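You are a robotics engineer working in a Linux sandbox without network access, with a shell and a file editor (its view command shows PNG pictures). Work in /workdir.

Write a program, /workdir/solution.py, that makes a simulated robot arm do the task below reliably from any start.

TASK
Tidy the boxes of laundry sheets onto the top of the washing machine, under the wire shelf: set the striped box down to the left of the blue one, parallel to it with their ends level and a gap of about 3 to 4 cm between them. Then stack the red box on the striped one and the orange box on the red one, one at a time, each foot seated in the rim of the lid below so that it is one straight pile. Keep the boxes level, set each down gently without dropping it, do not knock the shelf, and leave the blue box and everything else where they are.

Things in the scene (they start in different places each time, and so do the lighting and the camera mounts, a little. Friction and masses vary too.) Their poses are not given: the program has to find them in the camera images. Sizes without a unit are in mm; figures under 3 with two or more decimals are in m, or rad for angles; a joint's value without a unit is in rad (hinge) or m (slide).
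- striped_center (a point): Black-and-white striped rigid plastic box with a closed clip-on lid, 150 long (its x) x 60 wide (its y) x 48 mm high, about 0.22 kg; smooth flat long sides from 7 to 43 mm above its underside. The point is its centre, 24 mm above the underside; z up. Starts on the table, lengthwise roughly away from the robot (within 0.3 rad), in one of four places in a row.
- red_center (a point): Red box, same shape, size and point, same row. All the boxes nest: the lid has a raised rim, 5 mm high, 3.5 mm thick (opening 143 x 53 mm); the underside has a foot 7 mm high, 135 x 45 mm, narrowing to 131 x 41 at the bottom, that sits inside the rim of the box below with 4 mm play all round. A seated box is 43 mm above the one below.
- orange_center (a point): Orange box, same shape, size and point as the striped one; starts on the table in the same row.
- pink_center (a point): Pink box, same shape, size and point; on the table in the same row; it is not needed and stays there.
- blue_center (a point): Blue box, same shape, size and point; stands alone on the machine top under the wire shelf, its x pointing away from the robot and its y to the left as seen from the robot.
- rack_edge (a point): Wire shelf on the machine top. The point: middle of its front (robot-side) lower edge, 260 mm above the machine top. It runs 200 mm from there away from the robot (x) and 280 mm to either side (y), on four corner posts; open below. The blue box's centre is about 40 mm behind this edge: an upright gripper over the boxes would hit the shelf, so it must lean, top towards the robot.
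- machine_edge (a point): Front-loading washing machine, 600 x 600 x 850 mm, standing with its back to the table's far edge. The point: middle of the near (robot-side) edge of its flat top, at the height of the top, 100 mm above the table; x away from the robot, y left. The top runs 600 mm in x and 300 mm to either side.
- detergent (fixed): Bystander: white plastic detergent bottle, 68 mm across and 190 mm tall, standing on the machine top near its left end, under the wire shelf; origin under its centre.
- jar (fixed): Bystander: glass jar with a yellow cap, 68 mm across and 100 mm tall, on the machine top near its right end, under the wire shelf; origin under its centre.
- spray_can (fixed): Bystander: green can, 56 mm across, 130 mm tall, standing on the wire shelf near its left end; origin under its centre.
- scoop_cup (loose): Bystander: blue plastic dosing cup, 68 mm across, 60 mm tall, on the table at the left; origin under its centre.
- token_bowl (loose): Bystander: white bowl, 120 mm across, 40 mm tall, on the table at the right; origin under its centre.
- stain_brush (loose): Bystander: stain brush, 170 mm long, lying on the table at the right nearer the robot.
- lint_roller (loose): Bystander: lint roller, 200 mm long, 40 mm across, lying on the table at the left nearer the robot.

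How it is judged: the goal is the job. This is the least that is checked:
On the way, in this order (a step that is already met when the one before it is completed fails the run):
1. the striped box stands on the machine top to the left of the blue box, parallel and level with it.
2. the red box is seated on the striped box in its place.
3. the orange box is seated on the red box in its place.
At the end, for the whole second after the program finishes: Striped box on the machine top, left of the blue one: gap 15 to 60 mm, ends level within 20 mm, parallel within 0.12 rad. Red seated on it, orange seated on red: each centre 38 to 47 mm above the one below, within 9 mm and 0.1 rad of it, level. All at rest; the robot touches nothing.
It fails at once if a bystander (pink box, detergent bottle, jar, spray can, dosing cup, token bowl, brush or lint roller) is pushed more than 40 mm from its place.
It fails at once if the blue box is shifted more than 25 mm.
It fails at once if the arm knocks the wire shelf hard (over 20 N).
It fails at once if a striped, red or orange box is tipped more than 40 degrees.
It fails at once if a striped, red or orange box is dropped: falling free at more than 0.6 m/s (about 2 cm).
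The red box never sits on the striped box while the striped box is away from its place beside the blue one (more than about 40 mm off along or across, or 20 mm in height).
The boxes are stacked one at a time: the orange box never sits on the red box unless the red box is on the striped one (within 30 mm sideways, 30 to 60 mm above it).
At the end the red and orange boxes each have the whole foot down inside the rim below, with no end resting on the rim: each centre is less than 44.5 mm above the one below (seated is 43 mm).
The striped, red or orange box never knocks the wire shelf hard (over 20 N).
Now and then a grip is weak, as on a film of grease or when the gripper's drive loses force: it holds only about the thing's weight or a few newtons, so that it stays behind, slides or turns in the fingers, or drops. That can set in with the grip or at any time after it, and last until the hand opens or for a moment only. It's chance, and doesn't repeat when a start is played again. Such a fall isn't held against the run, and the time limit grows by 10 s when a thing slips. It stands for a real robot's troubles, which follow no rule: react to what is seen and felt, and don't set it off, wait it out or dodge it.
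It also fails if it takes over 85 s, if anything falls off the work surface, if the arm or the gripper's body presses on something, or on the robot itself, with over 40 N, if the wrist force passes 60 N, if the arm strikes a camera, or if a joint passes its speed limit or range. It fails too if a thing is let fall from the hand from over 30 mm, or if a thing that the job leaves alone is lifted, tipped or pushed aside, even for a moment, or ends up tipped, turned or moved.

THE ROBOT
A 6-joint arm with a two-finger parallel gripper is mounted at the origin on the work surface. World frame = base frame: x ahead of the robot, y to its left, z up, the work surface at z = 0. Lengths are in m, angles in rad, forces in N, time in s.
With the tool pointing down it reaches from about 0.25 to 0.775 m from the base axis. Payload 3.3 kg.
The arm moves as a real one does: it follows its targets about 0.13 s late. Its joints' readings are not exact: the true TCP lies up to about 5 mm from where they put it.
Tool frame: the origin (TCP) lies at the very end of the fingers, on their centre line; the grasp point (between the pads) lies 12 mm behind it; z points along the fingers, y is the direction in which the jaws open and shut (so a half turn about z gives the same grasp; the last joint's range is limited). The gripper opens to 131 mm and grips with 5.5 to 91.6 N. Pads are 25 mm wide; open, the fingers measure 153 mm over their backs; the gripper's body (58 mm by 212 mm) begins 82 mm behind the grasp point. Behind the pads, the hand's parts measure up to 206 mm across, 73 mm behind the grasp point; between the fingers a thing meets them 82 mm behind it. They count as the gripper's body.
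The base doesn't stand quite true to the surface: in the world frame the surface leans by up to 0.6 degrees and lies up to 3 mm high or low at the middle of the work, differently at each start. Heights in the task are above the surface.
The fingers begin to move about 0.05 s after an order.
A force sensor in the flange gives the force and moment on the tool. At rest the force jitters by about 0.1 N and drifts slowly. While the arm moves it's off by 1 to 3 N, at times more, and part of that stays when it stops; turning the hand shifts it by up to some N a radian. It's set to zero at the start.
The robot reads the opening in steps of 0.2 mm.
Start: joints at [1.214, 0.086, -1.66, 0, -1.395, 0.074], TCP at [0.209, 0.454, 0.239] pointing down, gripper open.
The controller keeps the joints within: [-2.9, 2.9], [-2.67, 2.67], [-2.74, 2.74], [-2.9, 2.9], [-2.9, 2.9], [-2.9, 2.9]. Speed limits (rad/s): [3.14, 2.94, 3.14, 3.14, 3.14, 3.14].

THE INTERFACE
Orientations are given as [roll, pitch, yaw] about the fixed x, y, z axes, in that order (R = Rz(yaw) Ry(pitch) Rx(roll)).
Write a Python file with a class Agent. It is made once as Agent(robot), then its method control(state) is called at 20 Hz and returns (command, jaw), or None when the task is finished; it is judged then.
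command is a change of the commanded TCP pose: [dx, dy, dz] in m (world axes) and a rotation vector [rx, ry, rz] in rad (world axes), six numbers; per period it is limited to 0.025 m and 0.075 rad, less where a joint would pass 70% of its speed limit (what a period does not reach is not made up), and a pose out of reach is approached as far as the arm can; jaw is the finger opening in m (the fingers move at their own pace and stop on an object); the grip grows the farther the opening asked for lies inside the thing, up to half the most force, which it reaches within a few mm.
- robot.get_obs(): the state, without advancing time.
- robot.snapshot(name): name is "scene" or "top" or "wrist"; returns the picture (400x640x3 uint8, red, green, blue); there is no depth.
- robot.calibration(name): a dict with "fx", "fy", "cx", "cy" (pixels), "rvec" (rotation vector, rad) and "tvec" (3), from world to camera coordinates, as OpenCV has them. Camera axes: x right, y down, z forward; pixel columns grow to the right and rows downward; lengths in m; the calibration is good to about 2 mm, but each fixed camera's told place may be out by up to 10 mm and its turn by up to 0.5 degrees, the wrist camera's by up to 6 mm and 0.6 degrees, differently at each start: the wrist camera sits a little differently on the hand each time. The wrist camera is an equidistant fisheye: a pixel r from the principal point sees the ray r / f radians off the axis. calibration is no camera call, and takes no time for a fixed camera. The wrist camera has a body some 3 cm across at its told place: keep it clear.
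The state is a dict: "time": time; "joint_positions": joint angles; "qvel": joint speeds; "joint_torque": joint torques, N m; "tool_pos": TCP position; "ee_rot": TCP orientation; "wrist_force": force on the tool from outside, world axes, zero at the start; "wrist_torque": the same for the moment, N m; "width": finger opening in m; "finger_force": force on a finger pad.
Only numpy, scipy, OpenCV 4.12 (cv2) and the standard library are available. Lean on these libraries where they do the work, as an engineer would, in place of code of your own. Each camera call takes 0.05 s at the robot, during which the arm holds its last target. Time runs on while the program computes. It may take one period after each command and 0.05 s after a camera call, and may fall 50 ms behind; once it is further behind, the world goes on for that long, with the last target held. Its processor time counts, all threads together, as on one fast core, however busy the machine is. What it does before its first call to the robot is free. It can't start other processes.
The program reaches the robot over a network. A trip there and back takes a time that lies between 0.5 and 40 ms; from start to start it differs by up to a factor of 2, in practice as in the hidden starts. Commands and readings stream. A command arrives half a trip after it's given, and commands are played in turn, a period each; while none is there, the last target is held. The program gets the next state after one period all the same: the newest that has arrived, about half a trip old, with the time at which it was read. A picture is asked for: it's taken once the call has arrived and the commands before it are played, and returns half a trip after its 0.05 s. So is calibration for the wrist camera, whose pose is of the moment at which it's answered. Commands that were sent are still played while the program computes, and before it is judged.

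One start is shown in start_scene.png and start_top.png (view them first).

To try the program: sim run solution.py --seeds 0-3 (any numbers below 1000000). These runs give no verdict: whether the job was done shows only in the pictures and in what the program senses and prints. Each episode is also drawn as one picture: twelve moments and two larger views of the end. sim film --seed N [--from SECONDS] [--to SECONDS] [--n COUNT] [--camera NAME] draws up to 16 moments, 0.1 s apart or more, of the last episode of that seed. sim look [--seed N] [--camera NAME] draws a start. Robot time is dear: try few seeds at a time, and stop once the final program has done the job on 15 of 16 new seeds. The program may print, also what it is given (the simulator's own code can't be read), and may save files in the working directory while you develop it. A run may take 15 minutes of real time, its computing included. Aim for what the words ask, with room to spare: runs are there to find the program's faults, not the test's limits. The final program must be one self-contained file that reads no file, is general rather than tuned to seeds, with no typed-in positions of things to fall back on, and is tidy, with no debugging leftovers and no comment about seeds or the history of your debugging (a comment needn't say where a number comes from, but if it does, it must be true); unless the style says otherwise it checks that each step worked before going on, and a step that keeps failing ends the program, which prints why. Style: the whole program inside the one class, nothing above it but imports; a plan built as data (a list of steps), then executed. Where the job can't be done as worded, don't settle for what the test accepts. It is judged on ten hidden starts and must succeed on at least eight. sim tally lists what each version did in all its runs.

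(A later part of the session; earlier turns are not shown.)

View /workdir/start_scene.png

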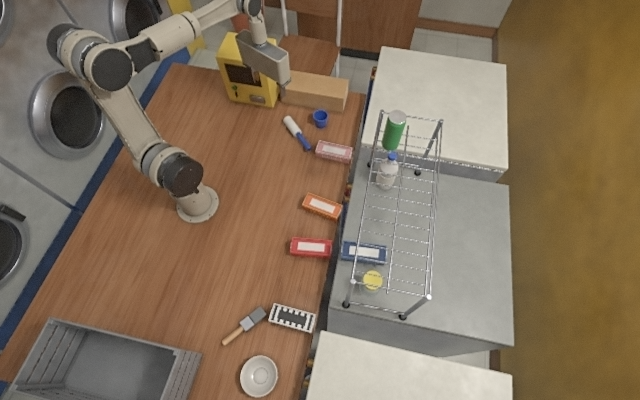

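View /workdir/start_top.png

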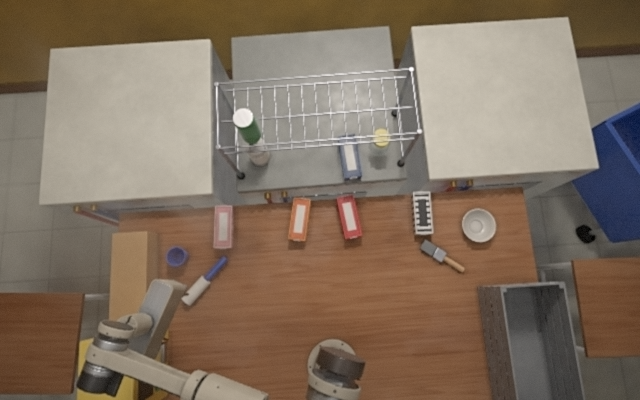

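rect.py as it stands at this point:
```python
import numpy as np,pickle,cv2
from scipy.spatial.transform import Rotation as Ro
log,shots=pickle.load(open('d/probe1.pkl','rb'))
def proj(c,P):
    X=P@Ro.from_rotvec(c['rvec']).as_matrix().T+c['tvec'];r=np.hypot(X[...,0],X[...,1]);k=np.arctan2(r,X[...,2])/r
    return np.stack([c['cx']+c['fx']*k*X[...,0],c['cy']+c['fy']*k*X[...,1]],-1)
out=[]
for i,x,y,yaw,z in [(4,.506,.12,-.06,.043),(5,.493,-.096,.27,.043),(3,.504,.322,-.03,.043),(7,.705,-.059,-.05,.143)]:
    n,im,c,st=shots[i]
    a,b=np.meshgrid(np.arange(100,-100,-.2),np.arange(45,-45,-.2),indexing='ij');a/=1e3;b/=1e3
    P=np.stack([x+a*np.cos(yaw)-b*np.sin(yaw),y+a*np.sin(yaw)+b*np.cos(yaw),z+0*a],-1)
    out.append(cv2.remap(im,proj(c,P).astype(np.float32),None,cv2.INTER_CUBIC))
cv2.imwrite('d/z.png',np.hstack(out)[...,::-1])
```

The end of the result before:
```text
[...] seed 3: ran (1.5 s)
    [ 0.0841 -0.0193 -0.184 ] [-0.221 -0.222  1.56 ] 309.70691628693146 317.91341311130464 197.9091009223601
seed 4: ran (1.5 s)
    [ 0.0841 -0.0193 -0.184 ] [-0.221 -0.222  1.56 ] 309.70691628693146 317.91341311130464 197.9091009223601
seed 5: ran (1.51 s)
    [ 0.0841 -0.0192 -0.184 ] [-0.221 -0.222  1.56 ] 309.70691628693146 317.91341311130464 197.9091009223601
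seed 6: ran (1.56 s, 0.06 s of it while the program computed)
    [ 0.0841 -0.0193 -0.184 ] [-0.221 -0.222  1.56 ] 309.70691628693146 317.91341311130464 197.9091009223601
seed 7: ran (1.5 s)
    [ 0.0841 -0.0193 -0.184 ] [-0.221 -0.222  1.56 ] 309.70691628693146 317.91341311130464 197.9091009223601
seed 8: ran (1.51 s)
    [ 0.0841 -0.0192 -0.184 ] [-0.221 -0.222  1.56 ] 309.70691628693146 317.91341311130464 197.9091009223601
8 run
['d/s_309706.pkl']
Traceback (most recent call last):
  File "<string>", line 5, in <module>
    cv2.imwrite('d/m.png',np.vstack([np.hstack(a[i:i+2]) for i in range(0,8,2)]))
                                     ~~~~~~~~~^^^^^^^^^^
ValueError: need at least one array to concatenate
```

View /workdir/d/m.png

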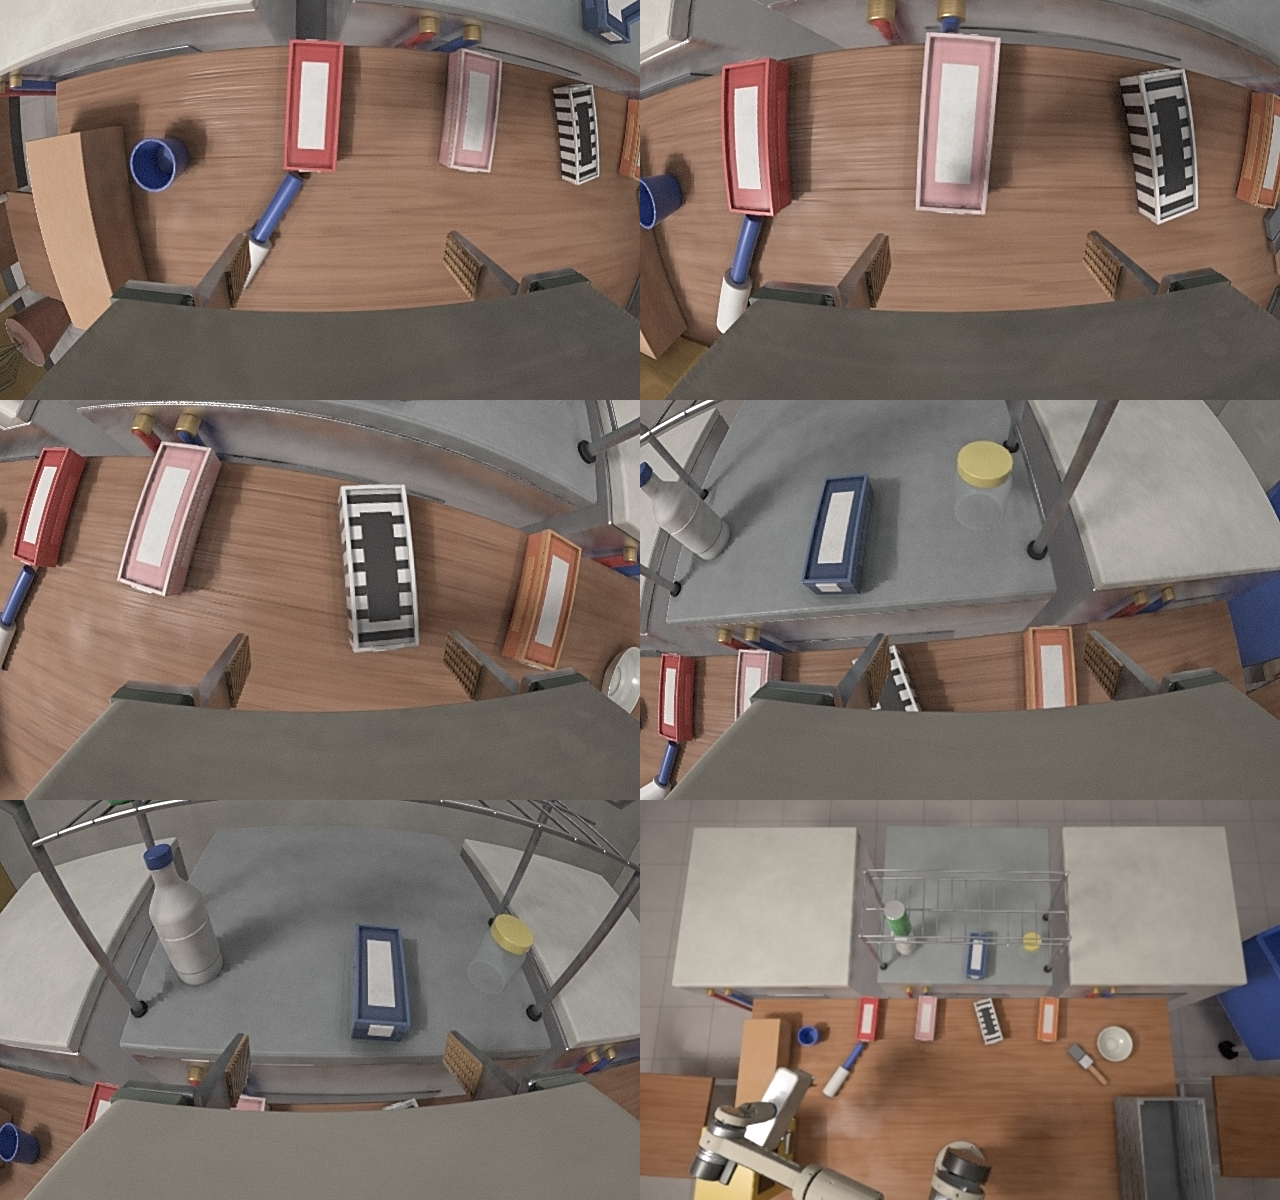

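```bash
cd /workdir; for i in $(seq 0 11); do f=$(sim look --seed $i --camera wrist | awk '{print $2}'); cp $f d/w$i.png; f=$(sim look --seed $i --camera top | awk '{print $2}'); cp $f d/t$i.png; done; python3 -c "
import cv2,numpy as np
a=[cv2.imread(f'd/w{i}.png') for i in range(12)];print(a[0].shape)
a=[x[200:360] for x in a]
cv2.imwrite('d/m.png',np.vstack([np.hstack(a[i:i+2]) for i in range(0,12,2)]))
a=[cv2.resize(cv2.imread(f'd/t{i}.png')[50:280,170:490],None,fx=1.6,fy=1.6,interpolation=cv2.INTER_CUBIC) for i in range(12)]
cv2.imwrite('d/z.png',np.vstack([np.hstack(a[i:i+3]) for i in range(0,12,3)]))"
```

View /workdir/d/m.png

View /workdir/d/z.png

```text
(400, 640, 3)
```

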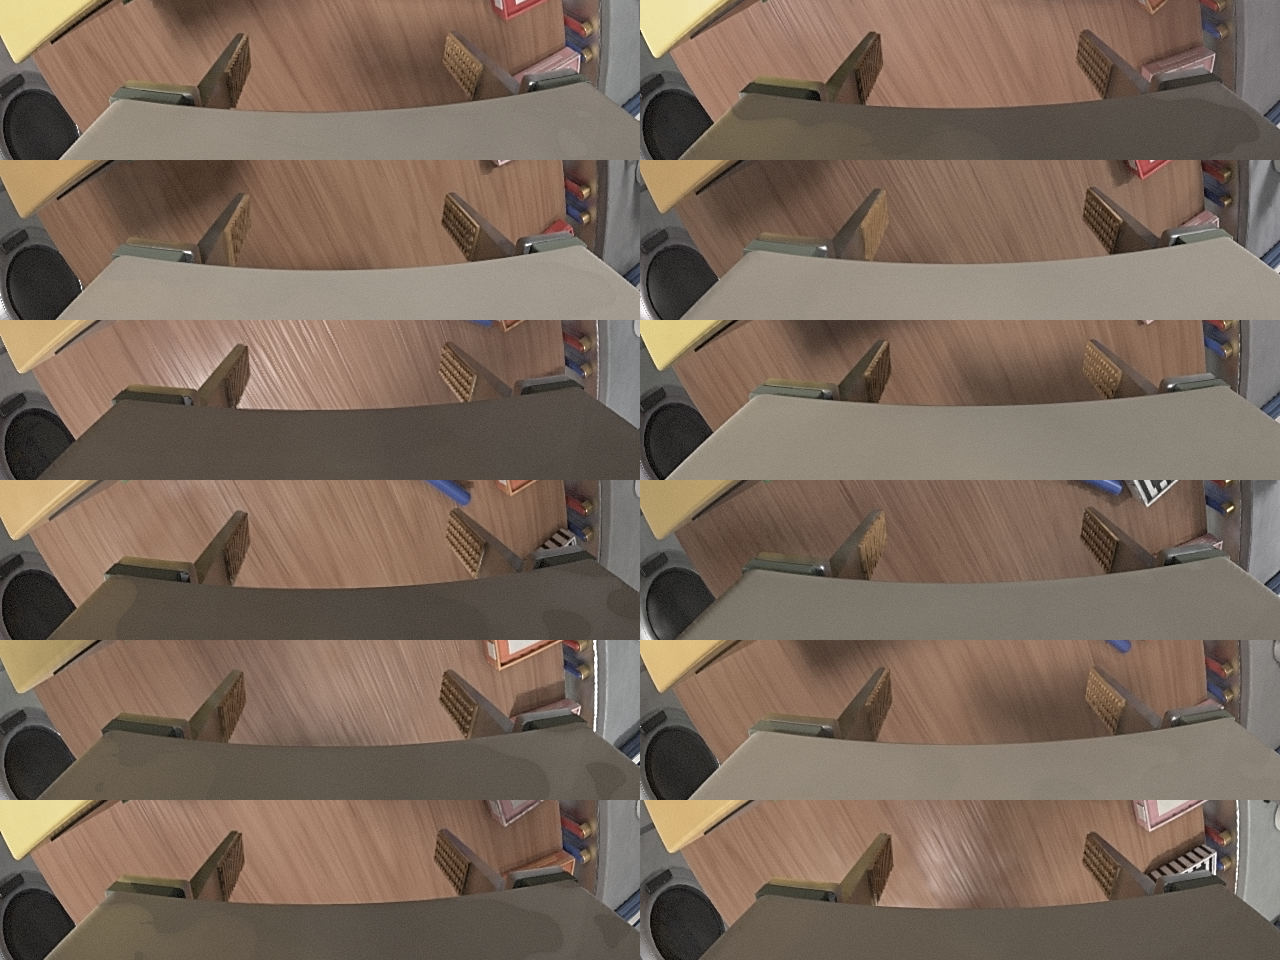

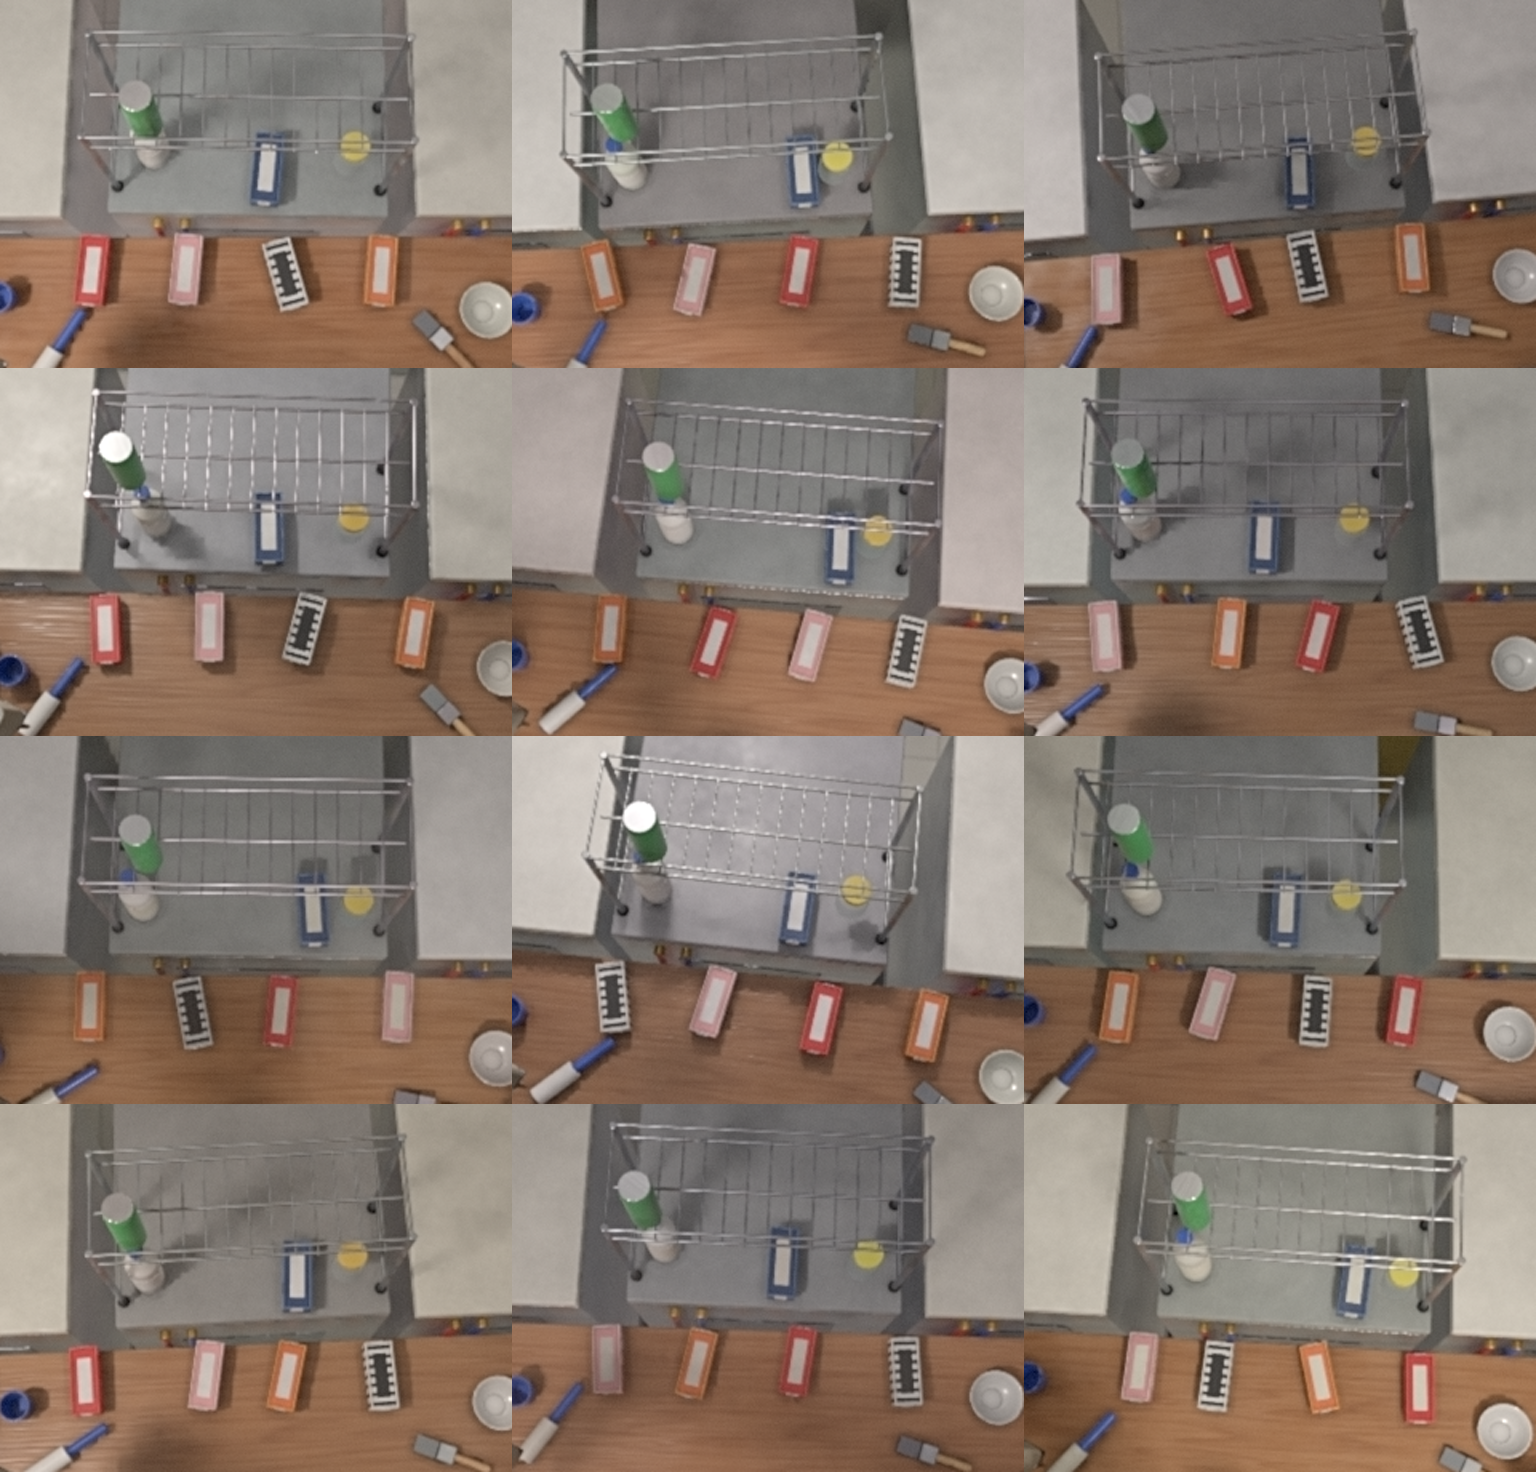

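```bash
cd /workdir; cat > solution.py <<'E'
import cv2
import numpy as np
from scipy.ndimage import convolve1d
from scipy.spatial.transform import Rotation


class Agent:
    """Piles the striped, red and orange boxes beside the blue one, under the shelf.

    Poses are 4x4 matrices in the world frame. A box's frame lies in the middle of
    its underside, x along it and z up. Steps are generators that yield one command
    a period and raise Fault when their check fails.
    """

    class Fault(Exception):
        """A step did not work."""

    PERIOD = 0.05
    TRIES = 4                       # per box

    # The scene
    LENGTH, WIDTH, HEIGHT = 0.150, 0.060, 0.048
    LID = 0.043                     # height of the lid, and so the pitch of the pile
    OPENING = (0.143, 0.053)
    LABEL = (0.100, 0.030)
    STRIPE_PITCH, STRIPE_WIDTH = 0.0212, 0.009
    MACHINE_TOP = 0.100
    SHELF_HEIGHT = 0.260
    POST_SPAN, POST_INSET = 0.545, 0.008
    GAP = 0.035
    HUES = {"red": (358, 13), "orange": (21, 12), "blue": (218, 25)}   # middle, spread

    # The arm: each joint's axis and the link that follows it
    AXES = np.array([[0, 0, 1], [0, 1, 0], [0, -1, 0], [0, 0, 1], [0, -1, 0], [0, 0, 1.0]])
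    LINKS = np.array([[0, 0.01348, 0.27899], [0, 0, 0.39176], [0, 0, 0.4722],
                      [0, -0.05044, 0], [0, 0, 0.3483], [0, 0, 0]])
    LIMITS = np.array([2.9, 2.67, 2.74, 2.9, 2.9, 2.9])
    JOINT_RATE, TURN_RATE = 1.6, 1.0

    # The hand
    PAD_DEPTH = 0.012
    JAW_WIDE, JAW_LOOSE, JAW_SHUT = 0.110, 0.078, 0.045
    CAMERA_ROOM = 0.028             # from the wrist camera's centre to the shelf
    HAND_ROW = 297                  # the hand hides the wrist picture below this row
    HOVER = 0.013                   # above a box's place, before it is lowered
    GATE = 0.180                    # before a box's place, clear of the pile and shelf
    # Lean of the tool and height of the grip. With the striped box the camera passes
    # under the shelf; with the others it has to stay in front of it.
    GRIPS = {"striped": (np.radians(30), 0.027),
             "red": (np.radians(45), 0.032),
             "orange": (np.radians(45), 0.032)}

    def __init__(self, robot):
        self.robot = robot
        self.base = {"striped": "blue", "red": "striped", "orange": "red"}
        self.plan = [(self.survey, None), (self.measure, "blue")]
        for name in self.base:
            self.plan += [(step, name) for step in
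                          (self.reach, self.grasp, self.carry, self.set_down, self.inspect)]
        self.plan.append((self.withdraw, None))

        self.boxes = {}             # where each box was last seen standing
        self.held = None            # the held box in the tool frame
        self.way_up = []            # tool poses from the grasp up to carrying height
        self.jaw = self.JAW_WIDE
        self.edges = {name: self.edge_model(name) for name in ("blue", *self.base)}
        self.state = robot.get_obs()
        self.lenses = {camera: robot.calibration(camera) for camera in ("top", "wrist")}
        self.mount = np.linalg.inv(self.tool()) @ self.camera_pose(self.lenses["wrist"])
        self.commands = self.execute()

    def control(self, state):
        self.state = state
        command = next(self.commands, None)
        return None if command is None else (command, self.jaw)

    def execute(self):
        """Run the plan; after a fault, recover and take that box from its first step."""
        faults = {}
        index = 0
        while index < len(self.plan):
            step, name = self.plan[index]
            try:
                yield from step(name)
                index += 1
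            except self.Fault as fault:
                self.report(f"{step.__name__} {name or ''}: {fault}")
                faults[name] = faults.get(name, 0) + 1
                if faults[name] >= self.TRIES:
                    return self.report("stopped: this step keeps failing")
                if name in self.base:
                    index = self.plan.index((self.reach, name))
                    try:
                        yield from self.recover(name)
                    except self.Fault as worse:
                        return self.report(f"stopped: cannot recover, {worse}")
        self.report("done: the pile stands beside the blue box")

    def report(self, text):
        print(f"{self.state['time']:5.1f} s  {text}")

    # ------------------------------------------------------------------ steps

    def survey(self, _):
        """Find the boxes and the shelf roughly, in the top camera."""
        yield from self.wait(1)
        view = self.look("top")
        for name in self.base:
            self.boxes[name] = self.search(view, name, self.pose(0.5), 0.48,
                                           np.arange(-0.4, 0.41, 0.08), 0.004)
        blue = self.search(view, "blue", self.pose(0.7, 0, self.MACHINE_TOP), 0.3,
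                           np.arange(-0.3, 0.31, 0.06), 0.004)
        self.boxes["blue"] = self.search(view, "blue", blue, 0.012,
                                         np.arange(-0.06, 0.061, 0.015), 0.001)
        self.shelf = np.linalg.inv(self.boxes["blue"]) @ self.find_shelf(view)

    def measure(self, name):
        """Measure the blue box from close by and carry the correction over to the rest."""
        rough = self.boxes[name]
        viewpoint = rough @ self.pose(-0.12, 0.06, 0.04) @ self.grip(*self.GRIPS["striped"])
        yield from self.move([self.pose(-0.10, 0, 0.03) @ viewpoint, viewpoint])
        self.boxes[name] = self.locate(self.look(), name, rough, 0.04)
        self.shelf = self.boxes[name] @ self.shelf
        for other in self.base:
            self.boxes[other][:2, 3] += (self.boxes[name] - rough)[:2, 3]

    def reach(self, name):
        """Look at the box from above and bring the open fingers down round it."""
        viewpoint = self.boxes[name] @ self.pose(-0.03, 0, 0.14) @ self.grip(np.radians(25), 0)
        self.jaw = self.JAW_WIDE
        yield from self.move([*self.way_out(), viewpoint])
        self.boxes[name] = self.locate(self.look(), name, self.boxes[name], 0.04)
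        grasp, self.way_up = self.plan_grasp(name)
        yield from self.move([*self.way_up[1::-1], self.pose(0, 0, 0.012) @ grasp])
        self.boxes[name] = self.locate(self.look(), name, self.boxes[name], 0.015)
        grasp, self.way_up = self.plan_grasp(name)
        yield from self.move([grasp], 0.06)

    def grasp(self, name):
        """Close on the box, lift it a little and check that it came along."""
        self.jaw = self.JAW_SHUT
        for _ in range(40):
            yield from self.wait(1)
            if self.state["finger_force"] > 20:
                break
        yield from self.wait(4)
        if abs(self.state["width"] - self.WIDTH) > 0.004:
            raise self.Fault("the fingers did not close on the box")
        self.boxes[name] = self.locate(self.look(), name, self.boxes[name], 0.015)
        self.held = np.linalg.inv(self.tool()) @ self.boxes[name]
        yield from self.move([self.pose(0, 0, 0.012) @ self.tool()], 0.08)
        self.check_hold(name)

    def carry(self, name):
        """Take the box to the gate, then in under the shelf to just above its place."""
        over = self.place(name) @ self.pose(0, 0, self.HOVER)
        gate = over @ self.pose(-self.GATE, 0, 0.005)
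        yield from self.move([*self.way_up, gate @ np.linalg.inv(self.held)], loaded=True)
        self.check_hold(name)
        yield from self.move([over @ np.linalg.inv(self.held)], 0.2, loaded=True)
        self.check_hold(name)

    def set_down(self, name):
        """Lower the box until it is borne, and let go if that is at the right height."""
        place = self.place(name)
        yield from self.move([place @ self.pose(0, 0, 0.008) @ np.linalg.inv(self.held)], 0.05)
        yield from self.touch_down(0.014)
        self.boxes[name] = self.locate(self.look(), name, self.tool() @ self.held, 0.015)
        yield from self.release()

    def inspect(self, name):
        """Look at the placed box, with the hand leaning as it will for the next one."""
        viewpoint = self.boxes[name] @ self.pose(-0.05, 0, 0.03) @ self.grip(*self.GRIPS["red"])
        if name == "striped":
            viewpoint = viewpoint @ self.pose(0, 0, -0.02)
        yield from self.move([self.tool() @ self.pose(0, 0, -0.008),
                              self.pose(-0.06, 0, 0.012) @ self.tool(), viewpoint], 0.2)
        self.boxes[name] = self.locate(self.look(), name, self.boxes[name], 0.015)
        error = self.coordinates(np.linalg.inv(self.place(name)) @ self.boxes[name])
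        self.report(f"{name} placed, off by {np.round(error[:3] * 1000, 1)} mm, "
                    f"{np.round(np.degrees(error[3:]), 1)} deg")

    def withdraw(self, _):
        yield from self.move(self.way_out())

    def recover(self, name):
        yield from self.wait(1)
        raise self.Fault("not yet")

    # --------------------------------------------------------------- handling

    def place(self, name):
        """Where a box belongs."""
        below = self.boxes[self.base[name]]
        if name == "striped":
            return below @ self.pose(0, self.WIDTH + self.GAP)
        return below @ self.pose(0, 0, self.LID)

    def grip(self, lean, height, setback=0.0):
        """The tool in the frame of the box that it grips."""
        return self.pose(-setback, 0, height, np.pi, -lean) @ self.pose(0, 0, self.PAD_DEPTH)

    def plan_grasp(self, name):
        """The tool's pose at the grasp, and its way from there up to carrying height."""
        lean, height = self.GRIPS[name]
        camera = np.linalg.inv(self.shelf) @ self.place(name) @ self.grip(lean, height) @ self.mount
        setback = 0.0 if name == "striped" else max(0.0, camera[0, 3] + self.CAMERA_ROOM)
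        grip = self.grip(lean, height, setback)
        x, y, z, roll, pitch, yaw = self.coordinates(self.boxes[name])
        top = self.place(name)[2, 3] + self.HOVER + 0.01
        bearing = np.arctan2(y, x)
        turn = swing = yaw - bearing
        if name != "striped":
            # Leaning this far, the tool lines up with the forearm on the way up if it points
            # straight away from the base. It passes to one side instead; at the grasp the
            # closing fingers turn the box by the little that this may take.
            if turn > -0.13:
                turn, swing = max(turn, 0.02), max(turn, 0.26)
            else:
                turn, swing = min(turn, -0.28), min(turn, -0.36)
        grasp = self.pose(x, y, z, roll, pitch, bearing + turn) @ grip
        way_up = [self.pose(x - 0.008, y, z + 0.05, 0, 0, bearing + swing) @ grip,
                  self.pose(x - 0.012, y, top, 0, 0, bearing + swing) @ grip]
        return grasp, way_up

    def way_out(self):
        """Waypoints that take the hand out from under the shelf, if it is there."""
        depth = (np.linalg.inv(self.shelf) @ self.tool())[0, 3] + 0.11
        return [self.pose(-depth, 0, 0.005) @ self.tool()] if depth > 0 else []

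    def check_hold(self, name):
        """Measure the box in the hand again; it must not have slid or turned much."""
        seen = self.locate(self.look(), name, self.tool() @ self.held, 0.015, level=False)
        shift = self.coordinates(np.linalg.inv(self.tool() @ self.held) @ seen)
        self.report(f"hold {np.round(shift[:3] * 1000, 1)} {np.round(np.degrees(shift[3:]), 1)}")
        if np.abs(shift[:3]).max() > 0.003 or np.abs(shift[3:]).max() > 0.04:
            raise self.Fault("the box slipped in the fingers")

    def touch_down(self, travel, speed=0.007, force=5.0):
        """Go down until something bears the tool."""
        rest = self.state["wrist_force"][2]
        for _ in range(round(travel / speed / self.PERIOD)):
            yield np.array([0, 0, -speed * self.PERIOD, 0, 0, 0])
            if self.state["wrist_force"][2] - rest > force:
                yield np.array([0, 0, speed * 0.12, 0, 0, 0])
                yield from self.wait(4)
                return True
        return False

    def release(self):
        self.held = None
        for self.jaw in (0.059, 0.061, 0.064, self.JAW_LOOSE):
            yield from self.wait(2)
        yield from self.wait(3)

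    # ----------------------------------------------------------------- motion

    def wait(self, periods):
        for _ in range(periods):
            yield np.zeros(6)

    def move(self, goals, speed=0.35, loaded=False):
        """Go smoothly through the tool poses, within the joints' speeds, and come to rest."""
        if not goals:
            return
        flip = self.pose(roll=np.pi)
        corners = [self.coordinates(pose @ flip) for pose in (self.tool(), *goals)]
        points, times, joints = [corners[0]], [0.0], self.state["joint_positions"]
        for start, end in zip(corners, corners[1:]):
            length, angle = np.linalg.norm((end - start).reshape(2, 3), axis=1)
            count = int(max(length / 0.012, angle / 0.06)) + 1
            for point in np.linspace(start, end, count + 1)[1:]:
                before, joints = joints, self.inverse_kinematics(joints, self.pose(*point) @ flip)
                points.append(point)
                times.append(times[-1] + max(length / count / speed, angle / count / self.TURN_RATE,
                                             np.abs(joints - before).max() / self.JOINT_RATE))
        window = np.hanning(11 if times[-1] > 0.4 else 7)[1:-1]
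        margin = len(window) // 2 * self.PERIOD
        clock = np.arange(-margin, times[-1] + margin + self.PERIOD, self.PERIOD)
        path = np.column_stack([np.interp(clock, times, axis) for axis in np.transpose(points)])
        path = convolve1d(path, window / window.sum(), axis=0, mode="nearest")
        turns = Rotation.from_euler("xyz", path[:, 3:])
        for command in np.hstack([np.diff(path[:, :3], axis=0),
                                  (turns[1:] * turns[:-1].inv()).as_rotvec()]):
            yield command
        yield from self.settle()

    def settle(self):
        yield from self.wait(3)
        for _ in range(12):
            if np.abs(self.state["qvel"]).max() < 0.008:
                break
            yield from self.wait(1)

    def inverse_kinematics(self, joints, goal):
        """The joint angles for a tool pose, starting from ones near by."""
        for _ in range(12):
            turn, position, axes, origins = np.eye(3), np.zeros(3), [], []
            for axis, link, angle in zip(self.AXES, self.LINKS, joints):
                axes.append(turn @ axis)
                origins.append(position)
                turn = turn @ cv2.Rodrigues(axis * angle)[0]
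                position = position + turn @ link
            error = np.r_[goal[:3, 3] - position,
                          cv2.Rodrigues(goal[:3, :3] @ (turn * [-1, -1, 1]).T)[0].ravel()]
            if np.abs(error).max() < 5e-4 and np.all(np.abs(joints) < self.LIMITS - 0.02):
                return joints
            jacobian = np.hstack([np.cross(axes, position - np.array(origins)), axes]).T
            joints = joints + np.linalg.solve(jacobian.T @ jacobian + 1e-5 * np.eye(6),
                                              jacobian.T @ error)
        raise self.Fault("the way there is beyond the arm's reach")

    # ----------------------------------------------------------------- vision

    def look(self, camera="wrist"):
        """A picture, with the lens and the pose of the camera that took it."""
        image = self.robot.snapshot(camera)
        self.state = self.robot.get_obs()
        lens, wrist = self.lenses[camera], camera == "wrist"
        pose = self.tool() @ self.mount if wrist else self.camera_pose(lens)
        return {"image": image[:self.HAND_ROW] if wrist else image, "lens": lens,
                "pose": pose, "fisheye": wrist}

    def project(self, view, frame, points):
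        """Pixels of points given in a frame."""
        relative = np.linalg.inv(view["pose"]) @ frame
        rays = points @ relative[:3, :3].T + relative[:3, 3]
        radius = np.hypot(rays[..., 0], rays[..., 1]) + 1e-12
        scale = np.arctan2(radius, rays[..., 2]) / radius if view["fisheye"] else 1 / rays[..., 2]
        lens = view["lens"]
        return rays[..., :2] * scale[..., None] * [lens["fx"], lens["fy"]] + [lens["cx"], lens["cy"]]

    def overhead(self, view, frame, height, half, cell):
        """The picture redrawn on a plane of the frame: rows run along x, columns along y."""
        ticks = np.arange(-half, half + 1) * cell
        grid = np.stack(np.broadcast_arrays(ticks[:, None], ticks[None, :], height), axis=-1)
        pixels = self.project(view, frame, grid).astype(np.float32)
        return cv2.remap(view["image"], pixels, None, cv2.INTER_LINEAR,
                         borderValue=(128, 128, 128)).astype(np.float32)

    def search(self, view, name, guess, reach, yaws, cell):
        """Match the lid's pattern and colour in the plane of a guessed pose."""
        half = round((reach + self.LENGTH / 2) / cell)
        flat = self.overhead(view, guess, self.LID, half, cell)
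        hue, saturation, _ = cv2.split(cv2.cvtColor(flat, cv2.COLOR_RGB2HSV))
        rows, columns = (int(size / 2 / cell) for size in self.OPENING)
        x, y = np.abs(np.mgrid[-rows:rows + 1, -columns:columns + 1] * cell)

        def within(distance, size):
            return np.clip((size / 2 - distance) / cell + 0.5, 0, 1)

        label = within(x, self.LABEL[0]) * within(y, self.LABEL[1])
        if name == "striped":
            from_stripe = np.abs(x - np.round(x / self.STRIPE_PITCH) * self.STRIPE_PITCH)
            pattern = -np.maximum(label, within(from_stripe, self.STRIPE_WIDTH))
            tint = saturation < 0.25
        else:
            middle, spread = self.HUES[name]
            pattern = label
            tint = (np.abs((hue - middle + 180) % 360 - 180) < spread) & (saturation > 0.33)
        border = ((1 - label) / (1 - label).sum()).astype(np.float32)
        layers = np.dstack([flat.min(axis=2), tint]).astype(np.float32)

        best, found = 0.0, None
        for yaw in yaws:
            warp = cv2.getRotationMatrix2D((half, half), -np.degrees(yaw), 1)
            white, coloured = cv2.split(cv2.warpAffine(layers, warp, layers.shape[:2]))
            score = (cv2.matchTemplate(white, pattern.astype(np.float32), cv2.TM_CCOEFF_NORMED)
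                     * (0.3 + 0.7 * cv2.matchTemplate(coloured, border, cv2.TM_CCORR)))
            _, peak, _, (column, row) = cv2.minMaxLoc(score)
            if peak > best:
                best = peak
                found = self.pose(yaw=yaw) @ self.pose((row + rows - half) * cell,
                                                       (column + columns - half) * cell)
        self.score = best
        if best < 0.4:
            raise self.Fault(f"the {name} box is not to be seen")
        return guess @ found

    def edge_model(self, name):
        """Points on the lid's edges, and for each the direction from dark to bright."""
        points, normals = [], []

        def add(x, y, z, normal):
            for point in np.column_stack(np.broadcast_arrays(x, y, z)):
                points.append(point)
                normals.append([*normal, 0])

        (label_x, label_y), (rim_x, rim_y) = np.divide([self.LABEL, self.OPENING], 2)
        along, across = np.linspace(-1, 1, 33), np.linspace(-1, 1, 13)
        stripes = np.arange(-3, 4) * self.STRIPE_PITCH
        outward = 1 if name == "striped" else -1
        for side in (-1, 1):
            beside = along * (label_x - 0.003)
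            if name == "striped":
                beside = (stripes[1:5, None] + self.STRIPE_PITCH / 2 + across[::3] * 0.003).ravel()
                for x in stripes + side * self.STRIPE_WIDTH / 2:
                    y = across[::2] * 0.02 if abs(x) > label_x else np.array([-21, -19, 19, 21]) / 1000
                    add(x, y, self.LID, (side, 0))
            add(beside, side * label_y, self.LID, (0, side * outward))
            add(side * label_x, across * (label_y - 0.003), self.LID, (side * outward, 0))
            add(along * (rim_x - 0.004), side * rim_y, self.HEIGHT, (0, side))
            add(side * rim_x, across * (rim_y - 0.004), self.HEIGHT, (side, 0))
        return np.array(points), np.array(normals, float)

    def locate(self, view, name, guess, reach, level=True):
        """A box's full pose in a wrist picture: match the lid, then fit its edges."""
        start = self.search(view, name, guess, reach, np.arange(-0.18, 0.181, 0.045), 0.002)
        points, normals = self.edges[name]
        grey = cv2.cvtColor(view["image"], cv2.COLOR_RGB2GRAY).astype(np.float32)
        grey = cv2.GaussianBlur(grey, (0, 0), 0.7)
        # Unknowns: the change of pose, and how far bright areas bleed into dark ones, in pixels.
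        tilt = 0.004 if level else 0.05
        prior = np.diag(1 / np.array([0.02, 0.02, 0.01, min(tilt, 0.01), tilt, 0.1, 0.3]) ** 2)
        expected = np.zeros(7)
        if level:
            expected[3:5] = self.coordinates(np.linalg.inv(start) @ self.upright(start))[3:5]
        change = expected.copy()
        for window in (7, 5, 3, 2, 2, 2):
            box = start @ self.pose(*change[:6])
            pixels = self.project(view, box, points)
            tangent = self.project(view, box, points + np.cross(normals, [0, 0, 1e-4])) - pixels
            normal = tangent[:, ::-1] * [1, -1] / np.linalg.norm(tangent, axis=1)[:, None]
            bright = self.project(view, box, points + normals * 1e-4) - pixels
            normal *= np.sign(np.sum(normal * bright, axis=1))[:, None]

            offsets = np.arange(-window - 1, window + 1.1, 0.5)
            lines = (pixels[:, None] + offsets[:, None] * normal[:, None]).astype(np.float32)
            profile = cv2.remap(grey, lines, None, cv2.INTER_CUBIC, borderValue=np.nan)
            visible = np.isfinite(profile).all(axis=1)
            slope = np.nan_to_num(profile[:, 2:] - profile[:, :-2])
            peak = slope[:, 1:-1].argmax(axis=1) + 1
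            low, top, high = (slope[np.arange(len(peak)), peak + k] for k in (-1, 0, 1))
            sharp = visible & (top > 4) & (top >= np.maximum(low, high))
            miss = (offsets[peak + 1] - change[6]
                    + 0.25 * (high - low) / np.maximum(2 * top - low - high, 1e-6))

            jacobian = np.ones((len(points), 7))
            for k, nudge in enumerate(np.eye(6) * 1e-5):
                moved = self.project(view, start @ self.pose(*(change[:6] + nudge)), points)
                jacobian[:, k] = np.sum((moved - pixels) * normal, axis=1) / 1e-5
            step = np.zeros(7)
            for _ in range(4):
                residual = miss - jacobian @ step
                weight = sharp * np.minimum(top / 20, 1) / (1 + (residual / (0.2 * window)) ** 2)
                weighted = jacobian.T * weight / 0.5 ** 2
                step = np.linalg.solve(weighted @ jacobian + prior,
                                       weighted @ miss + prior @ (expected - change))
            change += step
        fitting = np.sum(sharp & (np.abs(residual) < 0.8))
        self.quality = (fitting, visible.sum(), change[6], pixels, normal, miss, sharp)
        if fitting < max(40, 0.4 * visible.sum()):
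            raise self.Fault(f"the {name} box's edges do not fit")
        return start @ self.pose(*change[:6])

    def find_shelf(self, view):
        """The shelf's front edge, from the black feet of its two front posts."""
        cell, half = 0.002, 230
        centre = self.pose(self.boxes["blue"][0, 3] - 0.035, 0, self.MACHINE_TOP)
        value = np.log(self.overhead(view, centre, 0.006, half, cell).max(axis=2) + 10)
        blobs = cv2.GaussianBlur(value, (0, 0), 9) - cv2.GaussianBlur(value, (0, 0), 3.5)
        blobs = blobs[half - 22:half + 23]
        span, slack = round(self.POST_SPAN / cell), 3
        darkest = cv2.dilate(blobs.max(axis=0)[None], np.ones((1, 2 * slack + 1)))[0]
        first = slack + np.argmax(np.minimum(darkest[slack:-span - slack], darkest[span + slack:-slack]))
        feet = []
        for column in (first, first + span):
            _, _, _, (offset, row) = cv2.minMaxLoc(blobs[:, column - slack:column + slack + 1])
            feet.append(np.array([row - 22, column - slack + offset - half]) * cell)
        self.dark = darkest[first], darkest[first + span], feet
        if min(darkest[first], darkest[first + span]) < 0.12:
            raise self.Fault("the shelf's feet are not to be seen")
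        dx, dy = feet[1] - feet[0]
        return (centre @ self.pose(*np.mean(feet, axis=0), self.SHELF_HEIGHT, yaw=np.arctan2(-dx, dy))
                @ self.pose(-self.POST_INSET))

    # ------------------------------------------------------------------ poses

    def tool(self):
        return self.pose(*self.state["tool_pos"], *self.state["ee_rot"])

    def upright(self, pose):
        x, y, z, _, _, yaw = self.coordinates(pose)
        return self.pose(x, y, z, yaw=yaw)

    @staticmethod
    def pose(x=0.0, y=0.0, z=0.0, roll=0.0, pitch=0.0, yaw=0.0):
        matrix = np.eye(4)
        matrix[:3, :3] = Rotation.from_euler("xyz", [roll, pitch, yaw]).as_matrix()
        matrix[:3, 3] = x, y, z
        return matrix

    @staticmethod
    def coordinates(pose):
        return np.r_[pose[:3, 3], Rotation.from_matrix(pose[:3, :3]).as_euler("xyz")]

    @staticmethod
    def camera_pose(calibration):
        matrix = np.eye(4)
        matrix[:3, :3] = Rotation.from_rotvec(np.ravel(calibration["rvec"])).as_matrix()
        matrix[:3, 3] = np.ravel(calibration["tvec"])
        return np.linalg.inv(matrix)
E
cat > off.py <<'E'
import numpy as np,pickle,cv2,time,glob
from solution import Agent
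np.set_printoptions(precision=2,suppress=True,linewidth=200)
class Fake:
    def __init__(s,top,wr,st): s.c={'top':top[1],'wrist':wr[1]};s.im={'top':top[0],'wrist':wr[0]};s.st=st
    def get_obs(s): return s.st
    def calibration(s,n): return s.c[n]
    def snapshot(s,n): return s.im[n]
def fmt(a,T):
    c=a.coordinates(T);return np.r_[c[:3]*1e3,np.degrees(c[3:])]
def draw(a,v):
    f,n,b,px,nr,miss,sh=a.quality;S=4
    im=cv2.resize(v['image'],None,fx=S,fy=S,interpolation=cv2.INTER_CUBIC)
    for p,q,m,s in zip(px,nr,miss,sh):
        cv2.circle(im,tuple(((p+.5)*S).astype(int)),2,(0,255,0) if s and abs(m)<.8 else (255,0,255),-1)
    c=((px.mean(0))*S).astype(int);im=cv2.copyMakeBorder(im,900,900,900,900,0);return im[c[1]+450:c[1]+1350,c[0]+700:c[0]+1100,::-1]
if __name__=='__main__':
    log,shots=pickle.load(open('d/probe1.pkl','rb'))
    r=Fake(shots[0][1:3],shots[2][1:3],shots[2][3]);a=Agent(r)
    t=time.process_time();list(a.survey(None));print('cpu',time.process_time()-t,a.dark,fmt(a,a.shelf))
    for k,T in a.boxes.items():print(k,fmt(a,T))
    out=[]
    for i,name in [(3,'red'),(4,'red'),(5,'red'),(3,'striped'),(4,'striped'),(5,'striped'),(5,'orange'),(6,'blue'),(7,'blue')]:
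        r.im['wrist']=shots[i][1];r.st=shots[i][3];v=a.look()
        for lv in (True,False):
          try:
            t=time.process_time();T=a.locate(v,name,a.boxes[name],.04,lv);print(i,name,fmt(a,T),'%.2f'%a.score,a.quality[:3],'cpu %.3f'%(time.process_time()-t))
          except a.Fault as e: print(i,name,e,a.score)
        out.append(draw(a,v))
    cv2.imwrite('d/z.png',np.hstack([out[i] for i in (0,1,5,6,8)]))
    d=pickle.load(open('d/s_309706.pkl','rb'));a=Agent(Fake(d['top'],d['wrist'],d['st']));list(a.survey(None));print(a.dark,fmt(a,a.shelf))
    for k,T in a.boxes.items():print(k,fmt(a,T))
E
python3 off.py
```

View /workdir/d/z.png

```text
Traceback (most recent call last):
  File "/workdir/off.py", line 20, in <module>
    t=time.process_time();list(a.survey(None));print('cpu',time.process_time()-t,a.dark,fmt(a,a.shelf))
                          ~~~~^^^^^^^^^^^^^^^^
  File "/workdir/solution.py", line 111, in survey
    blue = self.search(view, "blue", self.pose(0.7, 0, self.MACHINE_TOP), 0.3,
  File "/workdir/solution.py", line 377, in search
    raise self.Fault(f"the {name} box is not to be seen")
solution.Agent.Fault: the blue box is not to be seen
```

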